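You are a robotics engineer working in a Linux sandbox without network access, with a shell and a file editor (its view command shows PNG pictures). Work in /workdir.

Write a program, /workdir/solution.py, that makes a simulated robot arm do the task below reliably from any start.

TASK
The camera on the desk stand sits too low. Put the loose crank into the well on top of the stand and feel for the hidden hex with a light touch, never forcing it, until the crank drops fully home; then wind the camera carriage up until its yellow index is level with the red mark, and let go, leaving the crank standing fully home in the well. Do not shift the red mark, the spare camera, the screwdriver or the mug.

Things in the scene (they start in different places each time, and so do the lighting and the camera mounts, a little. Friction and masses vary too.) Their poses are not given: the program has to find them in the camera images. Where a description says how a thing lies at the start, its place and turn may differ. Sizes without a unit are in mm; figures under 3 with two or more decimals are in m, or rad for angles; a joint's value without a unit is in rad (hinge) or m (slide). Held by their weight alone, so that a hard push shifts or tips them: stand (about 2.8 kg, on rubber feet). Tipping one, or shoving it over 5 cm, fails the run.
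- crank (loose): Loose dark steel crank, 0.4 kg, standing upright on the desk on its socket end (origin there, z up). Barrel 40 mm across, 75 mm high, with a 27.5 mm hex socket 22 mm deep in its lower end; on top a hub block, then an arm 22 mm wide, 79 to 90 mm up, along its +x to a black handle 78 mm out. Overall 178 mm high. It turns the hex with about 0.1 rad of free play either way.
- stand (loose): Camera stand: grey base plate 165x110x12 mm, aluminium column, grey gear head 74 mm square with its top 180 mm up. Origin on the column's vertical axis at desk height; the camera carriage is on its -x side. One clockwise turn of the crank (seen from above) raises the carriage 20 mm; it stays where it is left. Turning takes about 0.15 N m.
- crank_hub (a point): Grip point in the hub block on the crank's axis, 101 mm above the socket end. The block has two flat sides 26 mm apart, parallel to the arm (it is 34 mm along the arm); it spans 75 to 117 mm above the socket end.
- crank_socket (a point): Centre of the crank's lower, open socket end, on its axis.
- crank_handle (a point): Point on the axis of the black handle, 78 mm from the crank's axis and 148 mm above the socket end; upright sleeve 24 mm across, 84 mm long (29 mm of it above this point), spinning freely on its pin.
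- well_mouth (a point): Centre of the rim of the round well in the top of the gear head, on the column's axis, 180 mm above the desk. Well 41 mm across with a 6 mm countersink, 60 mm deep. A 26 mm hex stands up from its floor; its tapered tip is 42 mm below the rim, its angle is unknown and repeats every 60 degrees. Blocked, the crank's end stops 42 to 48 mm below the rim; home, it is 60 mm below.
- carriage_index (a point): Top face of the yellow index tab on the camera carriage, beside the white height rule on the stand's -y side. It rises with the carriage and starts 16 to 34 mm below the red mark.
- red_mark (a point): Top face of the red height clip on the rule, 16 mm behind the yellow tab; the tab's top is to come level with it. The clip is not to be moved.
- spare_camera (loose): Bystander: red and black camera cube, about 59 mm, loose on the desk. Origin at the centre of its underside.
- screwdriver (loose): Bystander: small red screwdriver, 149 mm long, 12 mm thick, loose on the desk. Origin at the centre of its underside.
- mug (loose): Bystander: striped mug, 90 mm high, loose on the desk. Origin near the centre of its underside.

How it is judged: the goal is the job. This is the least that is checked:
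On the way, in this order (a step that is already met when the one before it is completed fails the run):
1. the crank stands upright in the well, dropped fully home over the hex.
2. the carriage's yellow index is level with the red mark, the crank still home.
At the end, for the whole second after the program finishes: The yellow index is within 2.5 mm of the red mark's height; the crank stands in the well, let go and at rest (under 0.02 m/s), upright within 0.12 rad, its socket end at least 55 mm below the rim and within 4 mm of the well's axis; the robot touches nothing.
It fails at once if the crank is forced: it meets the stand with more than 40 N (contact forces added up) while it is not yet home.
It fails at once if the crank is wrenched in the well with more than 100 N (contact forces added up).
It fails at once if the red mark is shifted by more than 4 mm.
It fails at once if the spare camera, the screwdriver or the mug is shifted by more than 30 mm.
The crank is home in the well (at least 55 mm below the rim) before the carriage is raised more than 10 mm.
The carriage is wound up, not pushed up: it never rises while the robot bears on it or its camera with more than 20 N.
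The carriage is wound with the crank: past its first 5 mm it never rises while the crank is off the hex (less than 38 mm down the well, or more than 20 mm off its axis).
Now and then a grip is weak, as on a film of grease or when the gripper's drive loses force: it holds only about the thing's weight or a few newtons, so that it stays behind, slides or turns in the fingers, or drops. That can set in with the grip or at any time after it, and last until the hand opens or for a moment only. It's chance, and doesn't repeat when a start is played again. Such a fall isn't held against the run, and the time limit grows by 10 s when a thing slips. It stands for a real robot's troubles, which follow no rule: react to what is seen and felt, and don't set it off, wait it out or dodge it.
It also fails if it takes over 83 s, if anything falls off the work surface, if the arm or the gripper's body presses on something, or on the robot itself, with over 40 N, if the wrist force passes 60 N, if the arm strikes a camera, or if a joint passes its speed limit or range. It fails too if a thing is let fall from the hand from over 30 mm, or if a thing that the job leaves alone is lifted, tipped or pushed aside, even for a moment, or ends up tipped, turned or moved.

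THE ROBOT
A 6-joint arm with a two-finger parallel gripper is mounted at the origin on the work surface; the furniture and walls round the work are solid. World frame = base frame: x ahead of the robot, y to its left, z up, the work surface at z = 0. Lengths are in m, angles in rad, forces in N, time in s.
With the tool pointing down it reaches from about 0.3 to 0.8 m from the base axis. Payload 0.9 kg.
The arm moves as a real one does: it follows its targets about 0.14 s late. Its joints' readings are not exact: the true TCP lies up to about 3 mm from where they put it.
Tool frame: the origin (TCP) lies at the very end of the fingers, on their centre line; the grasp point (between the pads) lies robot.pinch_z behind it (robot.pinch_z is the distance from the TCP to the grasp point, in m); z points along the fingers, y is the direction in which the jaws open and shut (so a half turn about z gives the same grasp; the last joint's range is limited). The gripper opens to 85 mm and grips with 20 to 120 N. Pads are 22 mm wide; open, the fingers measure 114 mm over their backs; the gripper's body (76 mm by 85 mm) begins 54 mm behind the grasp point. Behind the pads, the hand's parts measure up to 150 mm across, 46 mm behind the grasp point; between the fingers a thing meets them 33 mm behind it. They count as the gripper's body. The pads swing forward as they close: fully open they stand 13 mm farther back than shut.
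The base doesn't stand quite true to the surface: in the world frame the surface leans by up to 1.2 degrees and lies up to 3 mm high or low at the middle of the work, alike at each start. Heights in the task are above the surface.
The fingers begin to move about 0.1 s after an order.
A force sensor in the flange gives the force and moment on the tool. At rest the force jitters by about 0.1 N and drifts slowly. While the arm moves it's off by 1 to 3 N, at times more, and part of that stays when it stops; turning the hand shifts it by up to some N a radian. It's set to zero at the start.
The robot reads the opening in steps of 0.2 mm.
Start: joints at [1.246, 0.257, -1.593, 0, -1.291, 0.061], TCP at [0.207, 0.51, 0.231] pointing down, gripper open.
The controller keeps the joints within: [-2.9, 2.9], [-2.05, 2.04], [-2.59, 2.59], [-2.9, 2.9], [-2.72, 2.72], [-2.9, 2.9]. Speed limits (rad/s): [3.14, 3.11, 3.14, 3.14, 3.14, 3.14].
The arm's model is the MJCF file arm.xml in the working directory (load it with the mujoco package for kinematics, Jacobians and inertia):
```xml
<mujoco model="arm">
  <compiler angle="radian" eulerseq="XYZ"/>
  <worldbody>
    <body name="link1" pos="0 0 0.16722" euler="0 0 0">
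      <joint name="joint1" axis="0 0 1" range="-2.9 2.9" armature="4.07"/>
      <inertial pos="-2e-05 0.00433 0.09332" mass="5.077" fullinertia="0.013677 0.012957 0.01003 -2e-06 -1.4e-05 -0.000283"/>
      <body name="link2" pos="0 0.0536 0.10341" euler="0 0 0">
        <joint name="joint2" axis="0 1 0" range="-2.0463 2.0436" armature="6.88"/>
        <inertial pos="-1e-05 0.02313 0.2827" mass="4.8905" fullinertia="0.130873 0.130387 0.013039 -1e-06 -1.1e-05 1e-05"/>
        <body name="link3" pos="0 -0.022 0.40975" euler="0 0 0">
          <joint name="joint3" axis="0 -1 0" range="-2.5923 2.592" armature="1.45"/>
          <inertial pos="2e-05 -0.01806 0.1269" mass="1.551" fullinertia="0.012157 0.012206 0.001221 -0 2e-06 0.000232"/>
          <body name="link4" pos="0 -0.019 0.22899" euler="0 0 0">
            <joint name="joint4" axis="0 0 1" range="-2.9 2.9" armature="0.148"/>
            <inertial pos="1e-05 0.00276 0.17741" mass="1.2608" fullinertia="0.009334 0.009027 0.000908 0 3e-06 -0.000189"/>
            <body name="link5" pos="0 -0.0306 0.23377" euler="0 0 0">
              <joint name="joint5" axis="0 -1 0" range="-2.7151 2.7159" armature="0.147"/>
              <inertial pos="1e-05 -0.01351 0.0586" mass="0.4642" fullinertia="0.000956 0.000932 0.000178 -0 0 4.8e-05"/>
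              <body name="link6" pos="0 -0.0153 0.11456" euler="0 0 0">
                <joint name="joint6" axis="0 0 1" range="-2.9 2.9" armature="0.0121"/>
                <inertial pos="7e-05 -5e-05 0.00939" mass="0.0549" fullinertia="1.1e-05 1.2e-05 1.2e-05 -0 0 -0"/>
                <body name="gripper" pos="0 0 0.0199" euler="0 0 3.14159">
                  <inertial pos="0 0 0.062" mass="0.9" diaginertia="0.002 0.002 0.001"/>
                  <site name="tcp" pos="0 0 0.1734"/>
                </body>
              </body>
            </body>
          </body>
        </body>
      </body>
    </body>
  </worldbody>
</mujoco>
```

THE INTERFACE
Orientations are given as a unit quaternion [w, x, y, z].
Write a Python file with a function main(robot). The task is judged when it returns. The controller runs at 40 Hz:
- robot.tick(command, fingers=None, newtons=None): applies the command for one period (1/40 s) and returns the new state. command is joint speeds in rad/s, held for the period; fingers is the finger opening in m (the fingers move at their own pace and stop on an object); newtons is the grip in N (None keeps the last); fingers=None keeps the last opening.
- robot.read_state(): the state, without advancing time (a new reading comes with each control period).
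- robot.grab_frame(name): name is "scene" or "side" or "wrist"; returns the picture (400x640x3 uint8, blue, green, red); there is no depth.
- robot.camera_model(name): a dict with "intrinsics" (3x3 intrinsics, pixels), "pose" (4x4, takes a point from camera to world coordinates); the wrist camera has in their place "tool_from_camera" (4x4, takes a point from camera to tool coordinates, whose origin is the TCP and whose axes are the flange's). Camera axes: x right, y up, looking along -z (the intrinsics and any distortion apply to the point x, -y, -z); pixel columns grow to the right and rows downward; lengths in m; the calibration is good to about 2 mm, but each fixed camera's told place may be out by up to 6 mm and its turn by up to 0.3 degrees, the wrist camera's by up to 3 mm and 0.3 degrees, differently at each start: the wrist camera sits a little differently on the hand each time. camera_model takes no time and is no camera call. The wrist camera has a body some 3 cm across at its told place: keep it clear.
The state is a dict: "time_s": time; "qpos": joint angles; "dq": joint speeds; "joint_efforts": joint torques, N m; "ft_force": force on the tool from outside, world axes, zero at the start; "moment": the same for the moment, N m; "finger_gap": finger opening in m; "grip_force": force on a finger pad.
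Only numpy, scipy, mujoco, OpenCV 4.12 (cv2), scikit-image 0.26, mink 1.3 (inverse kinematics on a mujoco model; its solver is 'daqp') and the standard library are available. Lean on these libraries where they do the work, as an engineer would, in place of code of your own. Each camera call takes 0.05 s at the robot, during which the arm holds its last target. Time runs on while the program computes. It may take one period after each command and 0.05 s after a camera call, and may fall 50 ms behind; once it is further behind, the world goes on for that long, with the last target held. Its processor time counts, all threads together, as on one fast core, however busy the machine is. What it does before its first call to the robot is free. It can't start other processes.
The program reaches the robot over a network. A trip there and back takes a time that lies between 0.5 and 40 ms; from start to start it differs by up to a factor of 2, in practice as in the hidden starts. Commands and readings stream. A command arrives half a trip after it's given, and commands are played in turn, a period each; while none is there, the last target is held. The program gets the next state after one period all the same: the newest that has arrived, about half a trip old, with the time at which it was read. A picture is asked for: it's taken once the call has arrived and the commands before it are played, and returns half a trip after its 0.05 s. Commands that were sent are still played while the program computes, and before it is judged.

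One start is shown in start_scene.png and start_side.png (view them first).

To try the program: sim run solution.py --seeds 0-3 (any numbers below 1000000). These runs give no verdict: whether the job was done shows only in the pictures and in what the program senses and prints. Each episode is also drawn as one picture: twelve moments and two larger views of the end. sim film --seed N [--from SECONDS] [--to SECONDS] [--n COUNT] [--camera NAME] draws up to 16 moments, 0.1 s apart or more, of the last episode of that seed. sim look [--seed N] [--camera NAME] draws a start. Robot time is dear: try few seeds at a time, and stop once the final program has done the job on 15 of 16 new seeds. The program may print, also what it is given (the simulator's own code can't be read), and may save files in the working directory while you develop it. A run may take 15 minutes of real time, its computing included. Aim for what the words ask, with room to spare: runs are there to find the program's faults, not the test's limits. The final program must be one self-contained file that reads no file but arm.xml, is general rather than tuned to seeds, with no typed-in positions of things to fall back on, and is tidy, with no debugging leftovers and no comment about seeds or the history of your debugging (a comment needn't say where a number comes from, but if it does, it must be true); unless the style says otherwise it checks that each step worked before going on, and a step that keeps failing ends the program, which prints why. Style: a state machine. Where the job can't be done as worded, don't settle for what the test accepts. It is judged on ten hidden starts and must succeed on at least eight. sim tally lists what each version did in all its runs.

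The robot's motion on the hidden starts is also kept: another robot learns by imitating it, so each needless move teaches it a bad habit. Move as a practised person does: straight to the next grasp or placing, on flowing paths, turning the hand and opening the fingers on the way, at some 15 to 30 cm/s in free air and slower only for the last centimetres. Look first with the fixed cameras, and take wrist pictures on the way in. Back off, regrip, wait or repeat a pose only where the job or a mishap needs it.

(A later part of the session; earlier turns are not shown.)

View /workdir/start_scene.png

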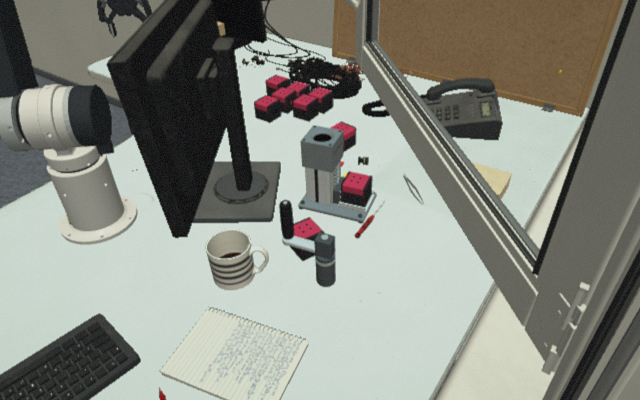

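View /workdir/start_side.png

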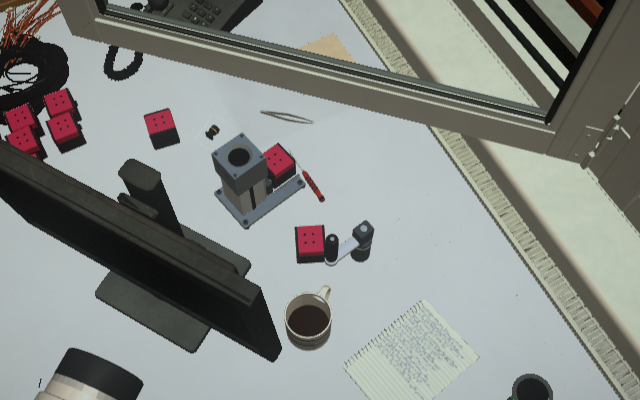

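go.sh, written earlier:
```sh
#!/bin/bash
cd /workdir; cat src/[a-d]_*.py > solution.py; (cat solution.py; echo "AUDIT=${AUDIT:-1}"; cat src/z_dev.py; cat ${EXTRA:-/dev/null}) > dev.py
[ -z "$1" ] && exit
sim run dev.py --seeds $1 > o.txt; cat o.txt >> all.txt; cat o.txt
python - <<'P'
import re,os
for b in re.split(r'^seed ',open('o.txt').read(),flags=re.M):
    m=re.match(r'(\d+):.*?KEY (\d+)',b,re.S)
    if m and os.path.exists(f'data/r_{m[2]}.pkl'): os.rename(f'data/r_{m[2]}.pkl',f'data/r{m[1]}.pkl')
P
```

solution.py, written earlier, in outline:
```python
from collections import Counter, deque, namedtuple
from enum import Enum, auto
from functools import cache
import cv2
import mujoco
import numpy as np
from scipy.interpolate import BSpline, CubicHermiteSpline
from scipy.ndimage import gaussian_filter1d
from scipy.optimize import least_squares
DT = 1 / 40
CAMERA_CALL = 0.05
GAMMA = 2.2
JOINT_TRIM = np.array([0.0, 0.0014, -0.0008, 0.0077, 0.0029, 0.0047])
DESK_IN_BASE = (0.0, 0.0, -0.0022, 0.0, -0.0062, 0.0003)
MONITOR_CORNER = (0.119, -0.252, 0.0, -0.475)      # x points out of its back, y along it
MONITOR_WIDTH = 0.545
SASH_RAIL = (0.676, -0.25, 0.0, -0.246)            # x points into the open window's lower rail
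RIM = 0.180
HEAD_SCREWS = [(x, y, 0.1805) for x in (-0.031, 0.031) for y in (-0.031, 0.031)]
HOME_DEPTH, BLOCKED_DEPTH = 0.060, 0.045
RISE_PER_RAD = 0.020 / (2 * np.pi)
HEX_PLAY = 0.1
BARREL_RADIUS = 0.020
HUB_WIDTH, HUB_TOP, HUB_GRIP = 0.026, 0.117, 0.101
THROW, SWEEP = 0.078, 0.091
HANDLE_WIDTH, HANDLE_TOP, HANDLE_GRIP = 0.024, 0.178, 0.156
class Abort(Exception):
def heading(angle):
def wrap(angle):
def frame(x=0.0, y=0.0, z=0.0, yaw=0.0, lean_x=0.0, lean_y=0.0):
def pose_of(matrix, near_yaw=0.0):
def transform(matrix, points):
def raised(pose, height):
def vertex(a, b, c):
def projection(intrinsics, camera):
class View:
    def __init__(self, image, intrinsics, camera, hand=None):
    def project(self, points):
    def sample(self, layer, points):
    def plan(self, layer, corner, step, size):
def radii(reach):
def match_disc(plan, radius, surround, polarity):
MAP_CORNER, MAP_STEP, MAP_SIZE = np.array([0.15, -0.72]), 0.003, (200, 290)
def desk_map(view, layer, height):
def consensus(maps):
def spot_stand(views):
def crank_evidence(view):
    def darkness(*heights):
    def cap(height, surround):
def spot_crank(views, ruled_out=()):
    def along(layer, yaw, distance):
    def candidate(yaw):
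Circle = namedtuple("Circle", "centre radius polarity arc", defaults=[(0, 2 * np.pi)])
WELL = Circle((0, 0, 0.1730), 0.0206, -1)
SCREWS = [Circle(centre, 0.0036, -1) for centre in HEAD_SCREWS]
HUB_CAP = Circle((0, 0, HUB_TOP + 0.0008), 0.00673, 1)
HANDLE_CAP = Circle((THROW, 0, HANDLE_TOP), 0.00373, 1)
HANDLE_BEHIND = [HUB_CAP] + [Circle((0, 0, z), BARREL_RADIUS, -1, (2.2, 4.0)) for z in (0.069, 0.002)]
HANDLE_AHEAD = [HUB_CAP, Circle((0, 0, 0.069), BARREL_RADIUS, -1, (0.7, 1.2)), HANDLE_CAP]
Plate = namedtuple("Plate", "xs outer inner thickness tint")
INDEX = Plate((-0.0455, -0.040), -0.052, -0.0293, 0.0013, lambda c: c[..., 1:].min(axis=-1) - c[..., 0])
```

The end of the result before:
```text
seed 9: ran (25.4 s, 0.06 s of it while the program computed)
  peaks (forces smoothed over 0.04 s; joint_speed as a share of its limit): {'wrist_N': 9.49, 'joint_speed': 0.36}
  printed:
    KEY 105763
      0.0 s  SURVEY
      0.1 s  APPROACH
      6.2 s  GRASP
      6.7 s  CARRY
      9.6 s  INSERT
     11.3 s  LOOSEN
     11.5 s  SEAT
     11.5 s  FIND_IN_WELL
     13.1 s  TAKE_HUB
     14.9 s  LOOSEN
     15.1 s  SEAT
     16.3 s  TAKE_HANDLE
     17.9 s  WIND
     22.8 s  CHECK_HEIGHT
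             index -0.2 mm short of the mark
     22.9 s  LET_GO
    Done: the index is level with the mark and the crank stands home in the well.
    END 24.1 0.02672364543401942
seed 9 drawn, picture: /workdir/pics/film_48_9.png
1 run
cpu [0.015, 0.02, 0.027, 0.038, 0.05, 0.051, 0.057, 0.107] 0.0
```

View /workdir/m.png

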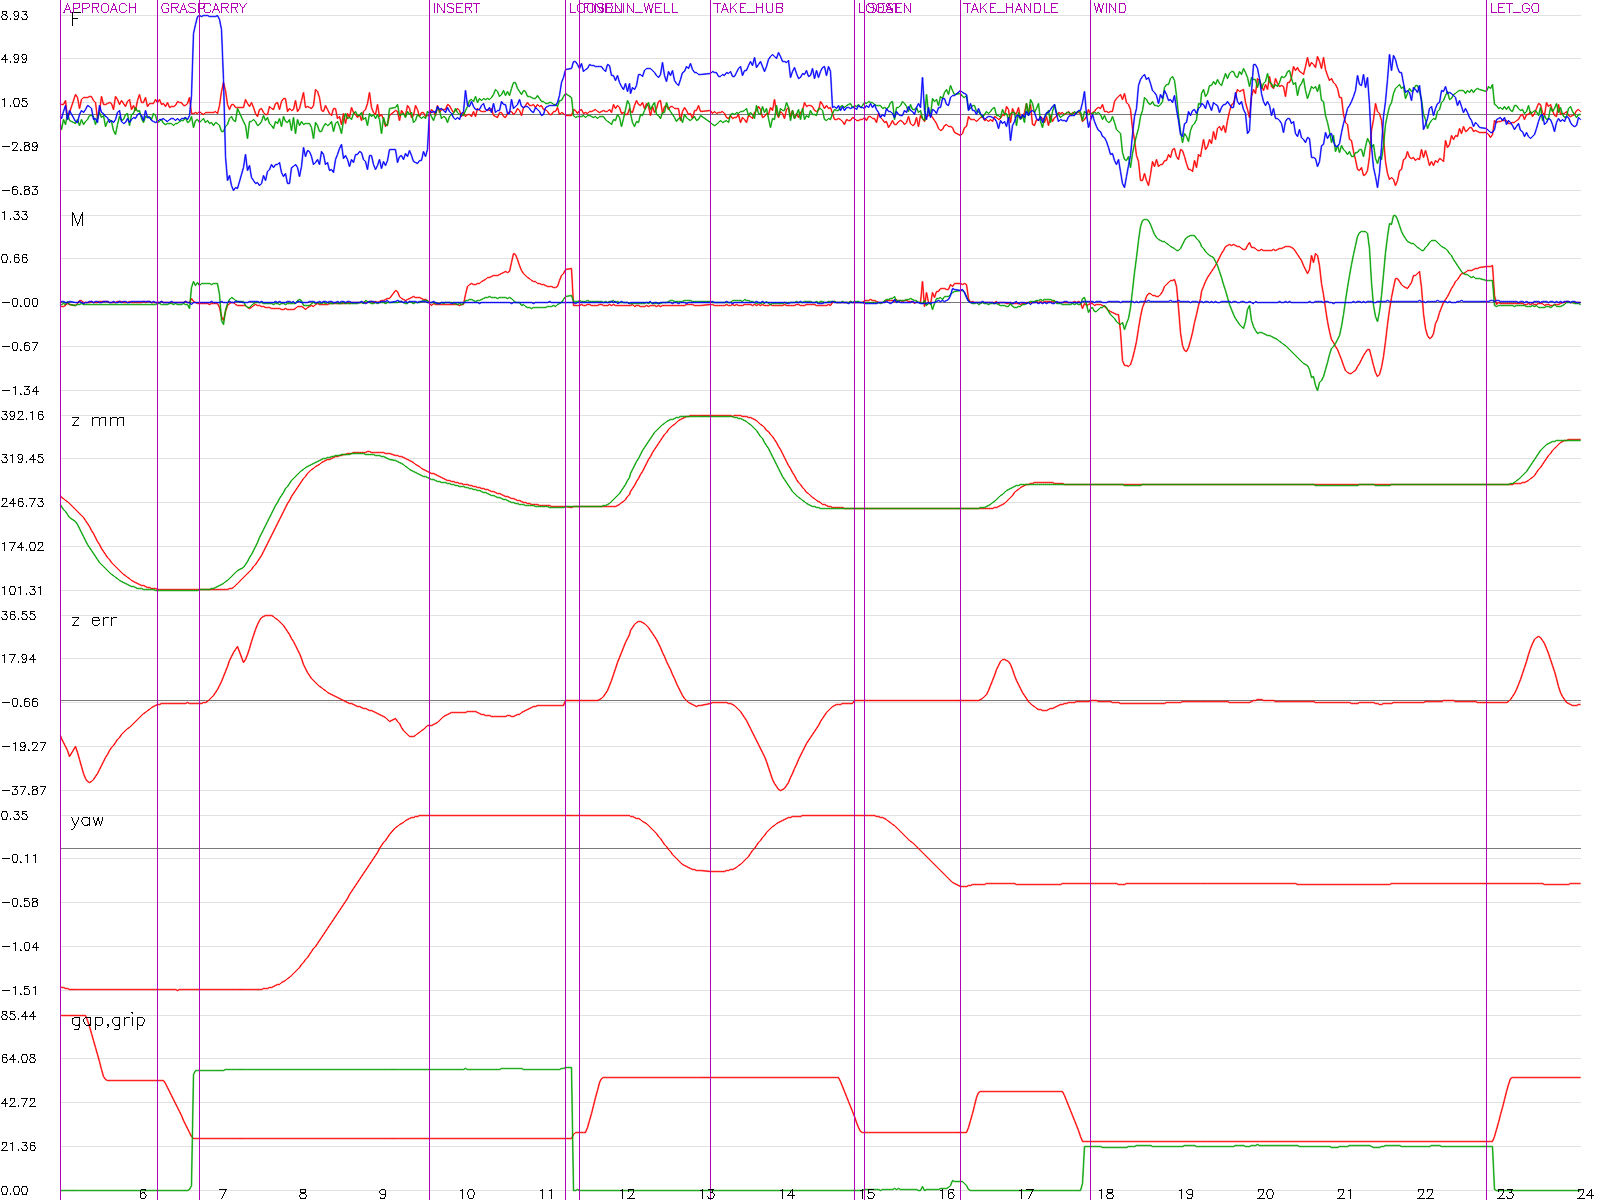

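```bash
cd /workdir && cat > fake.py <<'E'
import solution as S, numpy as np, pickle, mujoco, io, contextlib, sys
from solution import *
np.set_printoptions(precision=3,suppress=True,linewidth=200)
M=mujoco.MjModel.from_xml_path('arm.xml')
def run(k,stand=None,crank=None,verbose=False,quiet=False):
    d=pickle.load(open(f'data/s{k}.pkl','rb'))
    class R:
        pinch_z=.0187
        def __init__(s): s.q=d['s']['qpos'].copy();s.c=s.q.copy();s.t=0;s.g=.085;s.log=[];s.F=np.zeros(3);s.M=np.zeros(3);s.dq=np.zeros(6);s.tag='';s.n=0
        def read_state(s):return dict(time_s=s.t,qpos=s.q.copy(),dq=s.dq,ft_force=s.F,moment=s.M,finger_gap=s.g,grip_force=20.)
        def camera_model(s,n):return d[n][1]
        def grab_frame(s,n):s.t+=.05;return d[n][0]
        def tick(s,c,f=None,n=None):
            s.c=s.c+c*DT;s.dq=(s.c-s.q)*.17/DT;s.q=s.q+s.dq*DT;s.t+=DT
            if f is not None:s.g=max(.025,s.g+np.clip(f-s.g,-.003,.003))
            s.n=s.n+1 if s.tag=='SEAT' else 0
            s.M=np.array([.5*(s.tag=='WIND'),0,.2*(s.n>30)])
            s.log.append((s.tag,s.q.copy(),s.g,c,j.held));return s.read_state()
    r=R();a=Arm(r,M);j=Job(a)
    sv=(S.spot_stand,S.spot_crank)
    if stand is not None: S.spot_stand=lambda *v:stand.copy();S.spot_crank=lambda *v:crank.copy()
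    S.measure_stand=lambda v,g:g;S.measure_shortfall=lambda v,g:.034;S.measure_lift=lambda *a:0.;S.measure_rise=lambda *a:.034
    def mc(v,g,*x):
        seen.append(1);return g
    seen=[];S.measure_crank=mc
    S.measure_held=lambda v,h,*x:j.held
    for st in State:
        if hasattr(j,st.name.lower()):
            def w(f=getattr(j,st.name.lower()),n=st.name): r.tag=n; return f()
            setattr(j,st.name.lower(),w)
    o=io.StringIO()
    with contextlib.redirect_stdout(sys.stdout if verbose else o): j.run()
    err=[l.strip() for l in o.getvalue().splitlines() if ' s  ' not in l and 'index' not in l]
    S.spot_stand,S.spot_crank=sv
    out={};cr=9
    for tag,q,g,c,st in r.log[::2]:
        H=a.hand(q);a.joints_for=lambda p:q
        out[tag]=min(out.get(tag,9),clearance(a,pose_of(H),g,j.stand))
        if tag in('CARRY','INSERT','SEAT','STROKE','TURN_BACK'):
            P=transform(H@st,[(.02*np.cos(t),.02*np.sin(t),z) for t in range(7) for z in (0,.04,.07)]+[(x,y,z) for x in (.03,.06,.09) for y in (-.011,.011) for z in (.079,.1,.13,.178)])
            ex=[(j.stand,STAND)] if np.linalg.norm((H@st)[:2,3]-j.stand[:2])>.004 else []
            cr=min(cr,*[distance_to_boxes(P,o,b).min() for o,b in [(MONITOR_CORNER,MONITOR),(SASH_RAIL,RAIL)]+ex])
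    Q=np.array([l[1] for l in r.log]);C=np.array([l[3] for l in r.log])
    if not quiet or err or min(out.values(),default=0)<.005 or cr<.008 or len(seen)<1: print(k,err,j.stand[[0,1,3]],j.plan and j.plan.hand[[0,1,3,4,5]],'t=%.1f'%r.t,{t[:6]:int(v*1e3) for t,v in out.items() if v<.03},'crank',int(cr*1e3),'q6',Q[:,5].min(initial=0).round(2),Q[:,5].max(initial=0).round(2),'v',np.abs(C).max().round(2),len(seen)) if len(Q) else print(k,err,stand,crank)
    return r,a,j
if __name__=='__main__':
    for k in range(24): run(k)
E
python fake.py
```

```text
0 [] [ 0.556 -0.133  2.082] [ 0.521 -0.421  0.263 -0.046  0.038] t=21.1 {'APPROA': 12, 'GRASP': 11, 'CARRY': 11} crank 19 q6 -0.9 0.8 v 2.5 2
1 [] [ 0.508 -0.24   2.534] [ 0.439 -0.494  0.872 -0.04   0.045] t=20.9 {'APPROA': 9, 'GRASP': 8, 'CARRY': 8} crank 19 q6 -1.67 0.32 v 2.5 2
2 [] [ 0.587 -0.267  2.039] [ 0.443 -0.337 -2.967  0.     0.   ] t=37.0 {'TURN_B': 23} crank 7 q6 -2.42 2.37 v 2.5 2
3 [] [ 0.553 -0.13   2.285] [ 0.344 -0.387 -1.309  0.     0.   ] t=21.3 {} crank 19 q6 -0.53 0.64 v 2.5 2
4 [] [ 0.483 -0.201  2.525] [ 0.474 -0.384 -1.134  0.     0.   ] t=20.4 {} crank 24 q6 -0.69 0.5 v 2.5 2
5 [] [ 0.531 -0.138  2.143] [ 0.507 -0.301 -0.262  0.     0.   ] t=20.1 {} crank 23 q6 -0.55 0.75 v 2.5 2
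6 [] [ 0.514 -0.141  2.479] [ 0.464 -0.324 -0.262  0.     0.   ] t=19.9 {} crank 21 q6 -0.56 0.48 v 2.5 2
7 [] [ 0.525 -0.132  2.1  ] [ 0.458 -0.265 -1.745  0.     0.   ] t=20.6 {} crank 28 q6 -0.54 1.27 v 2.5 2
8 [] [ 0.498 -0.13   2.439] [ 0.495 -0.424  0.524  0.     0.   ] t=20.7 {'APPROA': 10, 'GRASP': 10, 'CARRY': 10} crank 18 q6 -1.19 0.53 v 2.5 2
9 [] [ 0.51  -0.09   2.308] [ 0.528 -0.391 -1.484  0.     0.   ] t=21.0 {'APPROA': 12, 'GRASP': 11, 'CARRY': 11, 'WIND': 24} crank 20 q6 -0.47 0.89 v 2.5 2
10 [] [ 0.508 -0.108  2.304] [ 0.364 -0.31  -0.349  0.     0.   ] t=20.3 {} crank 22 q6 -0.5 0.67 v 2.5 2
11 [] [ 0.489 -0.252  2.029] [ 0.372 -0.272 -1.222 -0.02  -0.003] t=20.5 {'APPROA': 9, 'GRASP': 9, 'CARRY': 9} crank 30 q6 -0.78 0.66 v 2.5 2
12 [] [ 0.526 -0.151  2.116] [ 0.521 -0.454  0.959 -0.106  0.092] t=21.6 {'APPROA': 11, 'GRASP': 10, 'CARRY': 10} crank 19 q6 -1.63 0.75 v 2.5 2
13 [] [ 0.485 -0.249  2.123] [ 0.314 -0.318 -0.96   0.     0.   ] t=20.5 {'APPROA': 19, 'GRASP': 18, 'CARRY': 18} crank 24 q6 -0.78 0.59 v 2.5 2
14 [] [ 0.516 -0.228  2.231] [ 0.483 -0.42   0.785  0.     0.   ] t=20.7 {'APPROA': 17, 'GRASP': 16, 'CARRY': 16} crank 22 q6 -1.46 0.54 v 2.5 2
15 [] [ 0.553 -0.178  1.992] [ 0.43  -0.439 -1.745  0.     0.   ] t=21.5 {'APPROA': 27, 'GRASP': 26, 'CARRY': 26} crank 22 q6 -0.61 0.99 v 2.5 2
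16 [] [ 0.532 -0.084  2.199] [ 0.517 -0.411 -1.658 -0.016  0.012] t=21.3 {'APPROA': 11, 'GRASP': 10, 'CARRY': 10} crank 21 q6 -0.46 1.03 v 2.5 2
17 [] [ 0.546 -0.139  2.089] [ 0.494 -0.334 -0.262  0.     0.   ] t=20.4 {} crank 23 q6 -0.55 0.79 v 2.5 2
18 [] [ 0.501 -0.225  2.323] [ 0.417 -0.378 -0.611  0.     0.   ] t=20.3 {} crank 22 q6 -0.72 0.47 v 2.5 2
19 [] [ 0.544 -0.121  2.006] [ 0.471 -0.309 -0.611  0.     0.   ] t=20.5 {} crank 22 q6 -0.52 0.89 v 2.5 2
20 [] [ 0.534 -0.12   2.238] [ 0.409 -0.382  1.222  0.     0.   ] t=21.0 {} crank 19 q6 -1.92 0.7 v 2.5 2
21 [] [ 0.528 -0.138  2.02 ] [ 0.48  -0.406  0.698  0.     0.   ] t=21.0 {'APPROA': 24, 'GRASP': 23, 'CARRY': 23} crank 20 q6 -1.36 0.85 v 2.5 2
22 [] [ 0.504 -0.186  2.352] [ 0.47  -0.294  0.611  0.     0.   ] t=19.9 {'APPROA': 25, 'GRASP': 24, 'CARRY': 24} crank 25 q6 -1.12 0.51 v 2.5 2
23 [] [ 0.526 -0.077  2.034] [ 0.507 -0.282 -0.524  0.     0.   ] t=20.3 {} crank 22 q6 -0.44 0.93 v 2.5 2
```

```bash
cd /workdir && cat > t8.py <<'E'
from fake import *
rng=np.random.default_rng(1);n=0
while n<150:
    st=np.r_[rng.uniform(.475,.595),rng.uniform(-.29,-.07),0,rng.uniform(1.95,2.7),0,0]
    cr=np.r_[rng.uniform(.30,.55),rng.uniform(-.51,-.25),0,rng.uniform(-np.pi,np.pi),0,0]
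    P=transform(frame(*cr),[(0,0,.05),(.078,0,.1)])
    if min(distance_to_boxes(P,o,b).min() for o,b in((st,STAND),(MONITOR_CORNER,MONITOR)))<.05 or np.linalg.norm(cr[:2])>.70: continue
    n+=1;run(3,st,cr,quiet=True)
E
python t8.py 2>&1 | cut -c1-250
```

```text
3 [] [ 0.536 -0.081  2.058] [ 0.538 -0.427 -0.481 -0.078  0.062] t=21.2 {'APPROA': 9, 'GRASP': 8, 'CARRY': 8} crank 0 q6 -0.49 0.9 v 2.5 2
3 [] [ 0.537 -0.265  2.418] [ 0.483 -0.37  -0.522 -0.127 -0.179] t=20.9 {'APPROA': 2, 'GRASP': 3, 'CARRY': 27} crank 26 q6 -0.78 0.34 v 2.5 2
3 [] [ 0.595 -0.236  2.143] [ 0.318 -0.443 -1.488  0.     0.   ] t=36.7 {'TURN_B': 23} crank 7 q6 -2.36 2.33 v 2.5 2
3 [] [ 0.484 -0.078  2.355] [ 0.493 -0.372  0.701  0.     0.   ] t=20.5 {'WIND': -2} crank 21 q6 -1.3 0.69 v 2.5 2
3 [] [ 0.582 -0.23   2.69 ] [ 0.398 -0.381  1.133  0.     0.   ] t=36.0 {'TURN_B': 23} crank 7 q6 -2.65 2.68 v 2.5 2
3 [] [ 0.493 -0.076  2.149] [ 0.523 -0.275  0.149  0.     0.   ] t=20.1 {'TAKE_H': 12, 'WIND': 2} crank 20 q6 -0.58 0.85 v 2.5 2
3 [] [ 0.567 -0.266  2.659] [ 0.466 -0.495 -1.023 -0.083  0.087] t=37.0 {'APPROA': 9, 'GRASP': 8, 'CARRY': 8, 'TURN_B': 23} crank -29 q6 -2.69 2.77 v 2.5 2
3 [] [ 0.593 -0.176  2.642] [ 0.485 -0.477  1.354 -0.086  0.084] t=36.7 {'APPROA': 11, 'GRASP': 10, 'CARRY': 10, 'TURN_B': 23} crank -24 q6 -2.65 2.74 v 2.5 2
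3 [] [ 0.587 -0.286  2.599] [ 0.539 -0.377 -0.21  -0.216 -0.04 ] t=35.3 {'APPROA': 4, 'GRASP': 6, 'CARRY': 9, 'INSERT': 23, 'LOOSEN': 23, 'SEAT': 23, 'STROKE': 29, 'TURN_B': 23, 'LET_GO': 25} crank -36 q6 -2.42 2.26 v 2.5 2
3 [] [ 0.561 -0.182  2.456] [ 0.536 -0.448 -0.607 -0.123  0.103] t=20.8 {'APPROA': 10, 'GRASP': 9, 'CARRY': 9} crank -2 q6 -0.71 0.43 v 2.5 2
```

```bash
cd /workdir && cat > t9.py <<'E'
from fake import *
for st,cr in [((.567,-.266,2.659),(.475,-.505,-1.023+np.pi)),((.567,-.266,2.659),(.475,-.505,-1.023)),((.593,-.176,2.642),(.494,-.486,1.354+np.pi)),((.593,-.176,2.642),(.494,-.486,1.354)),((.587,-.286,2.599),(.545,-.375,-.21)),((.561,-.182,2.456),(.548,-.458,-.607))]:
    r,a,j=run(3,np.r_[st[:2],0,st[2],0,0],np.r_[cr[:2],0,cr[2],0,0]);o=[]
    for tag,q,g,c,h in r.log:
        if tag in('CARRY','INSERT','SEAT','STROKE','TURN_BACK'):
            H=a.hand(q)@h;P=transform(H,[(x,y,z) for x in (.03,.06,.09) for y in (-.011,.011) for z in (.079,.1,.13,.178)]);o.append((distance_to_boxes(P,SASH_RAIL,RAIL).min(),tag,pose_of(H)))
    print('    ',o[0][0],min(o,key=lambda x:x[0]),j.flip,j.free_sector())
E
python t9.py | cut -c1-220
```

```text
3 [] [ 0.567 -0.266  2.659] [ 0.472 -0.507 -1.026 -0.123  0.131] t=37.1 {'APPROA': 11, 'GRASP': 10, 'CARRY': 10, 'TURN_B': 23} crank -35 q6 -2.7 2.78 v 2.5 2
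     0.15116694906579786 (np.float64(0.008392917834281755), 'TURN_BACK', array([ 0.549, -0.266,  0.134,  0.009,  0.175,  0.001])) 3.141592653589793 (np.float64(5.4029398382079075), np.float64(0.0029398382079071084))
3 [] [ 0.567 -0.266  2.659] [ 0.472 -0.507 -1.026 -0.123  0.131] t=46.1 {'APPROA': 11, 'GRASP': 10, 'CARRY': 10, 'TURN_B': 23} crank -34 q6 -0.08 2.78 v 2.5 2
     0.06560385464960639 (np.float64(0.011859981896318872), 'INSERT', array([ 0.567, -0.266,  0.15 , -0.496,  0.   , -0.   ])) 0.0 (np.float64(-0.496), np.float64(-3.138652815381886))
3 [] [ 0.593 -0.176  2.642] [ 0.482 -0.483  1.35  -0.1    0.098] t=36.8 {'APPROA': 12, 'GRASP': 11, 'CARRY': 11, 'TURN_B': 23} crank -25 q6 -2.65 2.74 v 2.5 2
     0.12404294886729082 (np.float64(0.01020574569845134), 'TURN_BACK', array([ 0.6  , -0.175,  0.133,  0.159, -0.073, -0.012])) 3.141592653589793 (np.float64(5.553077937956727), np.float64(0.15307793795672708))
3 [] [ 0.593 -0.176  2.642] [ 0.482 -0.483 -1.792 -0.1    0.098] t=37.8 {'APPROA': 12, 'GRASP': 11, 'CARRY': 11, 'TURN_B': 23} crank -27 q6 -2.68 2.76 v 2.5 2
     0.12746365194823925 (np.float64(0.011365864850531354), 'TURN_BACK', array([ 0.586, -0.177,  0.133,  0.159,  0.073,  0.012])) 3.141592653589793 (np.float64(5.553077937956727), np.float64(0.15307793795672708))
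3 [] [ 0.587 -0.286  2.599] [ 0.543 -0.383 -0.219 -0.216 -0.039] t=61.4 {'APPROA': 6, 'GRASP': 8, 'CARRY': 12, 'STROKE': 20, 'TURN_B': 20, 'LET_GO': 19} crank -35 q6 -0.54 2.78 v 2.5 2
     0.00574118073658636 (np.float64(0.003236933463475089), 'CARRY', array([ 0.544, -0.368,  0.155, -0.301,  0.041, -0.071])) 0.0 (np.float64(-1.1968012738714757), np.float64(-3.1533739978632327))
3 [] [ 0.561 -0.182  2.456] [ 0.549 -0.456 -0.605 -0.169  0.141] t=20.9 {'APPROA': 10, 'GRASP': 9, 'CARRY': 9} crank -16 q6 -0.75 0.43 v 2.5 2
     -0.015808494983444277 (np.float64(-0.016784441437918796), 'CARRY', array([ 0.548, -0.457,  0.054, -0.603,  0.019,  0.01 ])) 0.0 (np.float64(2.3862921676257267), np.float64(-0.14600000000000043))
```

```bash
cd /workdir && ./go.sh; cat src/d_job.py; python -m pyflakes solution.py 2>&1 | head; python - <<'E'
import re,ast
s=open('solution.py').read()
names={n.id for n in ast.walk(ast.parse(s)) if isinstance(n,ast.Name) and isinstance(n.ctx,ast.Store)}|{n.name for n in ast.walk(ast.parse(s)) if isinstance(n,ast.FunctionDef)}
print([n for n in names if len(re.findall(r'\b'+n+r'\b',s))<2]); print(len(s.splitlines()),[l for l in s.splitlines() if len(l)>118])
E
```

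```text
# ---------------------------------------------------------------- the job

class State(Enum):
    SURVEY = auto()         # find the stand and the crank with the fixed cameras
    APPROACH = auto()       # fly past the height rule, reading it, and down to the crank
    GRASP = auto()          # close on the hub
    CARRY = auto()          # lift the crank and bring it over the well
    INSERT = auto()         # lower it until it touches the hex
    LOOSEN = auto()         # leave it resting there
    SEAT = auto()           # turn it under its own weight until it drops home
    TAKE_HANDLE = auto()
    WIND = auto()
    CHECK_HEIGHT = auto()
    LET_GO = auto()
    DONE = auto()
    # Where the window sash bars the handle's way round, the crank is worked like a ratchet.
    STROKE = auto()
    TURN_BACK = auto()
    # After mishaps.
    INSPECT = auto()        # read the rule standing still
    FIND = auto()           # look for the crank on the desk again
    REACH = auto()          # go down to it again
    ALIGN = auto()          # square a slipped crank up with the well
    SET_DOWN = auto()       # put back a crank that won't stay still in the fingers
    RIGHT = auto()          # stand it upright there and take a fresh grip
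    FIND_IN_WELL = auto()
    TAKE_HUB = auto()       # get the fingers round a crank that stands in the well


TRIES = 4
WORK_YAW = SASH_RAIL[3]     # hand broadside to the sash and the monitor's post: its slimmest between them
WRIST_TURN = 2.7            # how far the hand may be turned either way from the arm's bearing
HUB_SQUEEZE, HANDLE_SQUEEZE = 60, 20
LOOSE = HUB_WIDTH + 0.002   # fingers this far apart turn the hub but leave it free to drop
LOOSE_LAG = 0.15            # the hub then trails the hand by this angle
HEX_TORQUE = 0.09           # more than rubbing takes, less than winding does
LEVEL = 0.0012              # the index counts as level within this
HOME = 0.004                # and the crank as home within this


class Job:
    def __init__(self, arm):
        self.arm = arm
        self.setbacks = Counter()
        self.stand = self.crank = None      # poses, as last known
        self.plan = None                    # the Grasp meant for the crank on the desk
        self.ruled_out = []                 # places where the wrist camera found no crank
        self.held = None                    # the crank's frame in the hand
        self.aim = None                     # the pose at which the held crank is aimed
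        self.shortfall = None               # of the index below the mark, before winding
        self.to_go = None                   # what is left of it
        self.unwound = None                 # a picture of the carriage before winding
        self.seated = False

    def run(self):
        state = State.SURVEY
        try:
            while state is not State.DONE:
                print(f"{self.arm.state['time_s']:5.1f} s  {state.name}")
                state = getattr(self, state.name.lower())()
        except Abort as reason:
            print(f"Stopped: {reason}.")
            if self.seated:
                self.withdraw()
        else:
            print("Done: the index is level with the mark and the crank stands home in the well.")

    def retry(self, trouble, state):
        """Go on to `state` after a setback, unless that setback keeps coming."""
        self.setbacks[trouble] += 1
        if self.setbacks[trouble] >= TRIES:
            raise Abort(f"{trouble}, {TRIES} times")
        print(f"         {trouble}")
        return state

    # ------------------------------------------------------------ where things are

    @property
    def flip(self):
        """The held crank's yaw less the hand's."""
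        return 0.0 if self.held[0, 0] > 0 else np.pi

    @property
    def slide(self):
        """How far the held crank has slid down between the pads."""
        return -transform(self.held, (0, 0, HUB_GRIP))[2]

    @property
    def cramped(self):
        return room_to_sash(self.stand) < SWEEP + 0.014

    def hand_for(self, crank):
        return pose_of(frame(*crank) @ np.linalg.inv(self.held), crank[3] - self.flip)

    def held_pose(self):
        hand = self.arm.actual()
        return pose_of(frame(*hand) @ self.held, hand[3] + self.flip)

    def depth(self):
        """How far the held crank's socket end is below the rim."""
        return self.stand[2] + RIM - self.held_pose()[2]

    def in_well(self, depth, yaw):
        return np.r_[self.stand[:2], self.stand[2] + RIM - depth, yaw, 0, 0]

    def free_sector(self):
        """First and last yaw of the held crank in the longest clockwise stroke that misses the sash."""
        barred = np.arccos(min(1, (room_to_sash(self.stand) - 0.008) / SWEEP)) + 0.1
        middle = np.arctan2(self.stand[1], self.stand[0]) + self.flip
        sectors = [(min(sash - barred - LOOSE_LAG, middle + WRIST_TURN),
                    max(sash - 2 * np.pi + barred, middle - WRIST_TURN))
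                   for sash in SASH_RAIL[3] + 2 * np.pi * np.arange(2)]
        return max(sectors, key=lambda sector: sector[0] - sector[1])

    def entry(self, height):
        """The crank's pose this high over the well, turned to leave room for the search."""
        return self.in_well(-height, self.free_sector()[0] if self.cramped else WORK_YAW + 0.6 + self.flip)

    def viewpoint(self, x, y, z):
        """A pose in the stand's frame, with the wrist camera beside the rule and clear of the sash."""
        pose = np.r_[transform(frame(*self.stand), (x, y, z)), wrap(self.stand[3] - np.pi + 0.3), 0, 0]
        pose[:2] -= heading(SASH_RAIL[3]) * max(0, 0.075 - room_to_sash(pose))
        return pose

    def overhead(self, pose):
        """The pose lifted clear of the stand, and of a crank standing in it."""
        return raised(pose, max(0, 0.35 - pose[2]))

    # ------------------------------------------------------------ to the crank

    def survey(self):
        arm = self.arm
        views = [arm.look("scene"), arm.look("side")]
        arm.mount = calibrate_mount(arm.robot.grab_frame("wrist"), arm.intrinsics, arm.mount, arm.robot.pinch_z)
        self.stand, self.crank = spot_stand(views), spot_crank(views)
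        if self.stand is None or self.crank is None:
            return self.retry("the fixed cameras don't show both the stand and the crank", State.SURVEY)
        self.choose_grasp()
        return State.APPROACH

    def choose_grasp(self):
        """Of the two ways round, prefer the shorter turn, or the longer stroke if the stand is cramped."""
        bearing = np.arctan2(self.crank[1], self.crank[0])
        yaws = [bearing + wrap(self.crank[3] + flip - bearing) for flip in (np.pi, 0)]
        if not self.cramped:
            yaws.sort(key=lambda yaw: abs(yaw - WORK_YAW))
        self.adopt_grasp(plan_grasp(self.arm, self.crank, yaw, self.stand)
                         for yaw in yaws if abs(yaw - bearing) < WRIST_TURN)

    def replan(self):
        """Fit the grasp to a better pose of the crank, keeping it the same way round."""
        yaw = self.plan.hand[3] + wrap(2 * (self.crank[3] - self.plan.hand[3])) / 2
        tilt = max(0, round(np.linalg.norm(self.plan.hand[4:]), 2) - 0.02)
        self.adopt_grasp([plan_grasp(self.arm, self.crank, yaw, self.stand, tilt)])

    def adopt_grasp(self, plans):
        self.plan = next((plan for plan in plans if plan is not None), None)
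        if self.plan is None:
            raise Abort("no crank is seen standing where the hand has room to grip it")

    def way_down(self):
        axis = np.r_[frame(*self.plan.hand)[:3, 2], 0, 0, 0]
        return [self.plan.hand + back * axis for back in (0.17, 0.14, 0.06, 0)]

    def read_stand(self):
        """One wrist picture's pose of the stand and shortfall of the index; either may be None."""
        view = self.arm.look()
        stand = measure_stand(view, self.stand)
        if stand is None:
            return None, None
        self.stand = stand
        oblique = transform(np.linalg.inv(frame(*stand)), view.eye)[1] < -0.10
        shortfall = measure_shortfall(view, stand) if oblique else None
        return stand, shortfall if shortfall is not None and 0.010 < shortfall < 0.040 else None

    def approach(self):
        arm = self.arm
        round_monitor = np.r_[transform(frame(*MONITOR_CORNER), (0.04, MONITOR_WIDTH + 0.17, 0.25)), 0.4, 0, 0]
        past_rule = [self.viewpoint(0.085, -0.21, 0.245), self.viewpoint(0.075, -0.12, 0.245),
                     self.viewpoint(0.04, -0.01, 0.26)]
        points = np.array([arm.pose, round_monitor, *past_rule, *self.way_down()])
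        path, shots, readings = arm.glide(points, gentle=(0, 0.03)), [-0.165, -0.125, -0.045], []
        for remaining in path:
            eye = transform(np.linalg.inv(frame(*self.stand)) @ frame(*arm.actual()), arm.mount[:3, 3])
            if eye[1] > shots[len(readings)] and eye[0] < 0.15:
                readings.append(self.read_stand())
            if len(readings) == len(shots) or remaining < 0.2:
                break
        arm.learn_offset()
        stands, shortfalls = ([r[i] for r in readings if r[i] is not None] for i in range(2))
        if not shortfalls or np.ptp(shortfalls) > 0.002:
            return self.retry("no clear reading of the rule", State.INSPECT)
        self.stand = np.median(stands, axis=0)
        self.shortfall = self.to_go = np.mean(shortfalls)
        return self.descend(path, points)

    def descend(self, path, points):
        """Follow the path down to the hub, correcting its end by wrist pictures on the way."""
        arm, shots, seen = self.arm, [0.21, 0.12], False
        arm.tare(2)
        for remaining in path:
            if shots and remaining < shots[0] and arm.in_sight(transform(frame(*self.crank), HUB_CAP.centre)):
                shots = [shot for shot in shots[1:] if shot < remaining - 0.02]
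                crank = measure_crank(arm.look(), self.crank, 0.022)
                if crank is not None:
                    self.crank, seen = crank, True
                    self.replan()
                    points[-4:] = self.way_down()
            if remaining < 0.07 and not seen:
                self.ruled_out.append(self.crank)
                return self.retry("the crank isn't where it was thought to be", State.FIND)
            if remaining < 0.11 and seen:
                arm.opening = self.plan.opening
            if np.linalg.norm(arm.wrench()[0]) > BUMP:
                return self.retry("the hand met something on its way to the crank", State.FIND)
        return State.GRASP

    def grasp(self):
        if not self.arm.grip(HUB_WIDTH, HUB_SQUEEZE, speed=0.08):
            self.arm.release(self.plan.opening)
            return self.retry("the fingers didn't close on the hub", State.REACH)
        self.held = self.plan.held
        return State.CARRY

    # ------------------------------------------------------------ into the well

    def track_grip(self):
        """Update `held` from a wrist picture; how far the socket has strayed, or None if unseen."""
        held = measure_held(self.arm.look(), frame(z=-HUB_GRIP, yaw=self.flip))
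        if held is None:
            return None
        strayed, self.held = np.linalg.norm(held[:3, 3] - self.held[:3, 3]), held
        return strayed

    def carry(self):
        arm = self.arm

        def way_in():
            return [self.hand_for(self.entry(height)) for height in (0.050, 0.030, 0.006)]

        start = arm.pose
        points = np.array([start, raised(start, 0.07), raised(start, 0.225) * [1, 1, 1, 1, 0.5, 0.5], *way_in()])
        lifted = arrived = False
        for remaining in arm.glide(points, leave=0.03, gentle=(0.02, 0.02)):
            if not arm.holds(HUB_WIDTH):
                return self.lose_crank()
            if not lifted and arm.actual()[2] > start[2] + 0.010:
                lifted = True
                strayed = self.track_grip()
                if strayed is None or strayed > 0.008:
                    arm.halt(coast=0.6)
                    return self.retry("the crank slid in the fingers as it was lifted", State.SET_DOWN)
                points[-3:] = way_in()
            elif not arrived and remaining < 0.04:
                arrived = True
                strayed = self.track_grip()
                if strayed is None or strayed > 0.005:
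                    return self.retry("the crank slipped on the way", State.ALIGN)
                if strayed > 0.001:
                    points[-3:] = way_in()
        self.aim = pose_of(frame(*arm.pose) @ self.held, arm.pose[3] + self.flip)
        arm.tare()
        return State.INSERT

    def comply(self, sink, turn=0.0):
        """Move the held crank for one period, giving way to the well; returns the upward force."""
        force, moment = self.arm.wrench()
        sideways = np.array([-moment[1], moment[0]]) / 0.26      # the moment tells it better than the force
        drift = 0.0012 * (sideways - sideways.clip(-1, 1))
        if sink > 0:
            sink *= np.clip(1 - force[2] / 7, -0.5, 1)
        self.aim = self.aim + DT * np.r_[drift, -sink, turn, 0, 0]
        self.arm.step(self.hand_for(self.aim))
        return force[2]

    def insert(self):
        """Sink the crank, slowly past the rim and onto the hex."""
        push = pressing = 0
        while push < 20 and pressing < 1.2:
            depth = self.depth()
            push = self.comply(np.interp(depth, [-0.015, -0.008, 0.006, 0.011, 0.027, 0.038],
                                         [0.060, 0.030, 0.030, 0.050, 0.050, 0.010]))
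            if not self.arm.holds(HUB_WIDTH):
                return self.lose_crank()
            if depth > BLOCKED_DEPTH + 0.002 or (depth > 0.038 and push > 2):
                return State.LOOSEN
            pressing += DT * (push > 2)
        self.arm.halt()
        return self.retry("the crank caught on its way down the well", State.ALIGN)

    def loosen(self):
        """Leave the crank resting on the hex, the fingers loosely round its hub."""
        arm = self.arm
        arm.opening = LOOSE
        self.aim[2] = self.held_pose()[2]
        arm.step(self.hand_for(self.aim))
        self.unwound = self.unwound or arm.look("scene")
        arm.dwell(0.1)
        if self.slide > 0.004:
            self.square_up()
        return State.SEAT

    def square_up(self):
        """Bring the loose fingers upright onto the middle of the hub, the crank being at `aim`."""
        self.held = frame(z=-HUB_GRIP, yaw=self.flip)
        self.arm.move(self.hand_for(self.aim))

    def feel_round(self, angle):
        """Turn the hand until the hex resists, by `angle` at most; tells whether it did."""
        start, way = self.aim[3], np.sign(angle)
        for travel in ramp(THROW * angle, 0.065, 0.7):
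            self.aim[3] = start + travel / THROW
            self.arm.step(self.hand_for(self.aim))
            if -way * self.arm.wrench()[1][2] > HEX_TORQUE:
                self.aim[3] = self.held_pose()[3] + way * 0.02
                self.arm.step(self.hand_for(self.aim))
                return True
        return False

    def seat(self):
        engaged = self.feel_round(-1.6)
        self.crank = self.in_well(HOME_DEPTH, self.aim[3] + LOOSE_LAG)
        lift = measure_lift(self.arm.look(), self.crank)
        if lift is None:
            return self.retry("the hub isn't between the fingers", State.FIND_IN_WELL)
        if lift > HOME:
            # The hex's taper can wedge the hub against the pads; turning back frees it.
            self.feel_round(0.3 if engaged else 1.6)
            return self.retry("the crank didn't drop home", State.SEAT)
        self.seated = True
        if abs(self.to_go) < LEVEL / 2:
            return State.CHECK_HEIGHT
        return State.STROKE if self.cramped else State.TAKE_HANDLE

    # ------------------------------------------------------------ winding

    def take_handle(self):
        """From the hub the open fingers rise and slide along the arm; from overhead they come down."""
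        arm = self.arm
        arm.release(0.048)
        handle = np.r_[transform(frame(*self.crank), (THROW, 0, HANDLE_GRIP)), arm.pose[3], 0, 0]
        if arm.pose[2] < handle[2]:
            way = [np.r_[arm.pose[:2], handle[2] + 0.006, handle[3:]]]
        else:
            way = [raised(handle, 0.11), raised(handle, 0.05)]
        if not arm.move(*way, handle, speed=0.2):
            return self.retry("the hand met something on its way to the handle", State.FIND_IN_WELL)
        arm.tare(3)
        if not arm.grip(HANDLE_WIDTH, HANDLE_SQUEEZE):
            return self.retry("the fingers didn't close on the handle", State.FIND_IN_WELL)
        return State.WIND

    def winding_angle(self):
        """The counter-clockwise turn that takes up the play and levels the index."""
        return -self.to_go / RISE_PER_RAD + (-HEX_PLAY if self.to_go > 0 else 2 * HEX_PLAY)

    def wind(self):
        """Lead the handle round, giving way to loads that don't turn it."""
        arm, start = self.arm, self.crank[3]
        centre, slack = np.r_[arm.pose[:2] - THROW * heading(start), arm.actual()[2], arm.pose[3:]], 0
        give, limit = np.zeros(3), np.array([0.008, 0.008, 0.0045])
        for travel in ramp(THROW * self.winding_angle(), 0.16, 0.4):
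            self.crank[3] = start + travel / THROW
            outward = heading(self.crank[3])
            force, moment = arm.wrench()
            excess = np.array([force[:2] @ outward, force[2]])
            excess -= excess.clip(-1.5, 1.5)
            load = np.r_[excess[0] * outward, excess[1]]
            give = np.clip(give + 0.001 * DT * load, -limit, limit)
            arm.step(centre + np.r_[np.r_[THROW * outward, 0] + give + 0.00015 * load, 0, 0, 0])
            slack = slack + 1 if abs(travel) > 0.02 and np.linalg.norm(moment[:2]) < 0.15 else 0
            if slack > 12 or not arm.holds(HANDLE_WIDTH):
                return self.retry("the handle slipped out of the fingers", State.FIND_IN_WELL)
            if np.linalg.norm(force[:2]) > 14 or abs(force[2]) > 22:
                arm.halt()
                return self.retry("the handle binds", State.FIND_IN_WELL)
        arm.dwell(0.15)
        return State.CHECK_HEIGHT

    def stroke(self):
        """Wind by the hub, fingers loose, as far as is needed or as there is room."""
        first, last = self.free_sector()
        start, wanted = self.aim[3], self.winding_angle() + (2 * LOOSE_LAG if self.to_go < 0 else 0)
        turn = np.clip(wanted, min(0, last - start), max(0, first - start))
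        for travel in ramp(THROW * turn, 0.14, 0.4):
            self.aim[3] = start + travel / THROW
            self.arm.step(self.hand_for(self.aim))
            if np.linalg.norm(self.arm.wrench()[0]) > BUMP:
                raise Abort("the crank binds")
        self.arm.dwell(0.15)
        self.crank[3] = self.aim[3] - np.sign(turn) * LOOSE_LAG
        if turn - wanted < 0.1:
            return State.CHECK_HEIGHT
        self.to_go += turn * RISE_PER_RAD
        return State.TURN_BACK

    def turn_back(self):
        """Lift the crank just off the hex and turn it back for another stroke."""
        arm = self.arm
        self.aim[2:4] = self.crank[2:4] + (0, HEX_PLAY)
        self.square_up()
        if not arm.grip(HUB_WIDTH, HUB_SQUEEZE):
            return self.retry("the fingers didn't close on the hub", State.FIND_IN_WELL)
        self.seated = False
        for step in np.diff(ramp(0.026, 0.06, 0.4), prepend=0):
            self.comply(-step / DT)
        if self.track_grip() is None or self.depth() > 0.040:
            return self.retry("the crank stayed on the hex", State.FIND_IN_WELL)
        for step in np.diff(ramp(THROW * (self.free_sector()[0] - self.aim[3]), 0.14, 0.4), prepend=0):
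            self.comply(0, step / THROW / DT)
        return State.INSERT

    def update_to_go(self):
        view = self.arm.look("scene")
        self.unwound = self.unwound or view
        rise = measure_rise(self.unwound, view, self.stand)
        if rise is None:
            raise Abort("the carriage can't be seen, so its height is unchecked")
        self.to_go = self.shortfall - rise

    def check_height(self):
        self.update_to_go()
        print(f"         index {1000 * self.to_go:+.1f} mm short of the mark")
        if abs(self.to_go) < LEVEL:
            return State.LET_GO
        at_handle = self.arm.pose[2] > self.crank[2] + HANDLE_GRIP - 0.01
        again = State.STROKE if self.cramped else State.WIND if at_handle else State.TAKE_HANDLE
        return self.retry("the index isn't level with the mark", again)

    def withdraw(self, *onward):
        """Open the hand and rise clear of the crank in the well."""
        self.arm.release(0.055)
        self.arm.move(self.overhead(self.arm.pose), *onward)
        self.arm.dwell(0.05)

    def let_go(self):
        """Leave the crank, drawing back only as far as the wrist camera needs to see its hub."""
        pose = self.overhead(self.arm.pose)
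        forward = heading(pose[3])
        pose[:2] -= forward * max(0, (pose - self.stand)[:2] @ forward)
        self.withdraw(pose)
        lift = measure_lift(self.arm.look(), self.crank)
        if lift is None or lift > HOME:
            return self.retry("the crank isn't seen standing home", State.FIND_IN_WELL)
        return State.DONE

    # ------------------------------------------------------------ after mishaps

    def inspect(self):
        arm = self.arm
        view = self.viewpoint(0.075 - 0.015 * self.setbacks["no clear reading of the rule"], -0.115, 0.245)
        arm.move(raised(arm.pose, 0.02), view)
        arm.dwell(0.2)
        self.shortfall = self.to_go = self.read_stand()[1]
        if self.shortfall is None:
            return self.retry("no clear reading of the rule", State.INSPECT)
        return State.REACH

    def lose_crank(self):
        """The crank has left the fingers: look for it where it must have come down."""
        self.arm.opening = 0.085
        if np.linalg.norm(self.held_pose()[:2] - self.stand[:2]) < 0.02:
            return self.retry("the crank slipped into the well", State.FIND_IN_WELL)
        near = np.linalg.norm(self.arm.actual()[:3] - self.plan.hand[:3]) < 0.09
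        return self.retry("the crank slipped from the fingers", State.REACH if near else State.FIND)

    def find(self):
        arm = self.arm
        arm.opening = 0.085
        arm.move(self.overhead(arm.pose), self.overhead(self.viewpoint(0.075, -0.12, 0)))
        self.crank = spot_crank([arm.look("scene"), arm.look("side")], self.ruled_out)
        if self.crank is None:
            return self.retry("no crank is seen standing on the desk", State.FIND_IN_WELL)
        self.choose_grasp()
        return State.REACH

    def reach(self):
        arm = self.arm
        arm.opening = 0.085
        points = np.array([arm.pose, raised(arm.pose, max(0, 0.26 - arm.pose[2])), *self.way_down()])
        return self.descend(arm.glide(points, gentle=(0, 0.03)), points)

    def align(self):
        arm = self.arm
        for _ in range(3):
            if not arm.holds(HUB_WIDTH):
                return self.lose_crank()
            strayed = self.track_grip()
            if strayed is None or self.slide > 0.020:
                break
            self.aim = self.entry(0.022)
            if self.depth() > 0.038:
                self.aim = self.in_well(self.depth(), self.held_pose()[3])
                return State.LOOSEN
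            if clearance(arm, self.hand_for(self.entry(-HOME_DEPTH)), arm.gap, self.stand) < 0.005:
                break
            if strayed < 0.0015 and np.allclose(self.hand_for(self.aim), arm.pose, atol=0.015):
                arm.move(self.hand_for(self.aim))
                arm.tare(4)
                return State.INSERT
            if self.depth() > 0:
                arm.move(raised(arm.pose, self.depth() + 0.015), speed=0.06)
            arm.move(self.hand_for(self.aim), speed=0.15)
            arm.dwell(0.1)
        if self.depth() > 0:
            return self.retry("the crank has slipped in the well", State.FIND_IN_WELL)
        return self.retry("the crank won't stay still in the fingers", State.SET_DOWN)

    def set_down(self):
        """Put the crank back where it stood."""
        arm, place = self.arm, self.plan.hand
        if np.linalg.norm(arm.pose[:2] - place[:2]) > 0.02:
            top = arm.pose[2] + 0.03 - place[2]
            arm.move(raised(arm.pose, 0.03), raised(place, top), raised(place, 0.12), raised(place, 0.04))
        arm.dwell(0.1)
        arm.tare(3)
        while arm.pose[2] > place[2] - 0.003 and arm.wrench()[0][2] < 3 and arm.holds(HUB_WIDTH):
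            arm.step(raised(arm.pose, -0.025 * DT))
        arm.halt()
        return State.RIGHT

    def right(self):
        """If the crank has swung in the fingers, tip it upright on the desk; then let go of it."""
        arm, tries = self.arm, 0
        while self.track_grip() is not None:
            crank = self.held_pose()
            along = heading(crank[3])
            swing = crank[4:] @ along
            self.crank = np.r_[crank[:2], 0, crank[3], 0, 0]
            if abs(swing) < 0.05:
                arm.release(self.plan.opening + 0.005)
                self.replan()
                arm.move(self.plan.hand, speed=0.1)
                return State.GRASP
            tries += 1
            upright = self.hand_for(crank - np.r_[0, 0, BARREL_RADIUS * abs(swing), 0, swing * along])
            if tries % 2:
                upright[3:] = arm.pose[3:]      # in a weak grip it pivots without the hand leaning
            if tries > TRIES or clearance(arm, upright, arm.gap, self.stand) < 0.002:
                raise Abort("the crank has swung in the fingers and can't be stood upright")
            arm.move(upright, speed=0.08)
            arm.dwell(0.15)
        arm.release(0.085)
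        return State.REACH

    def find_in_well(self):
        self.withdraw(np.r_[self.stand[:2] - 0.06 * heading(WORK_YAW), 0.39, WORK_YAW, 0, 0])
        view = self.arm.look()
        yaw = measure_turn(view, self.stand)
        if yaw is None:
            raise Abort("the crank stands neither in the well nor on the desk; it may have fallen over")
        self.crank = self.in_well(HOME_DEPTH, yaw)
        lift = measure_lift(view, self.crank)
        self.seated = lift is not None and lift < HOME
        self.update_to_go()
        if self.seated and abs(self.to_go) < LEVEL:
            return State.DONE
        return State.TAKE_HANDLE if self.seated and not self.cramped else State.TAKE_HUB

    def take_hub(self):
        arm = self.arm
        flip = np.pi if self.cramped or abs(wrap(self.crank[3] - WORK_YAW - 0.4)) > np.pi / 2 else 0.0
        self.held = frame(z=-HUB_GRIP, yaw=flip)
        self.aim = self.in_well(BLOCKED_DEPTH, WORK_YAW + wrap(self.crank[3] - flip - WORK_YAW) + flip)
        hand = self.hand_for(self.aim)
        if not arm.move(raised(hand, 0.15), raised(hand, 0.08), hand, gentle=(0, 0.02)):
            return self.retry("the hand met something on its way to the hub", State.FIND_IN_WELL)
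        arm.tare(3)
        arm.close_to(LOOSE, 0.1)
        return State.LOOSEN


def main(robot):
    model = mujoco.MjModel.from_xml_path("arm.xml")
    Job(Arm(robot, model)).run()
['approach', 'set_down', 'let_go', 'loosen', 'take_hub', 'take_handle', 'wind', 'seat', 'inspect', 'main', 'carry', 'survey', 'align', 'check_height', 'insert', 'find_in_well', 'turn_back']
1259 []
```

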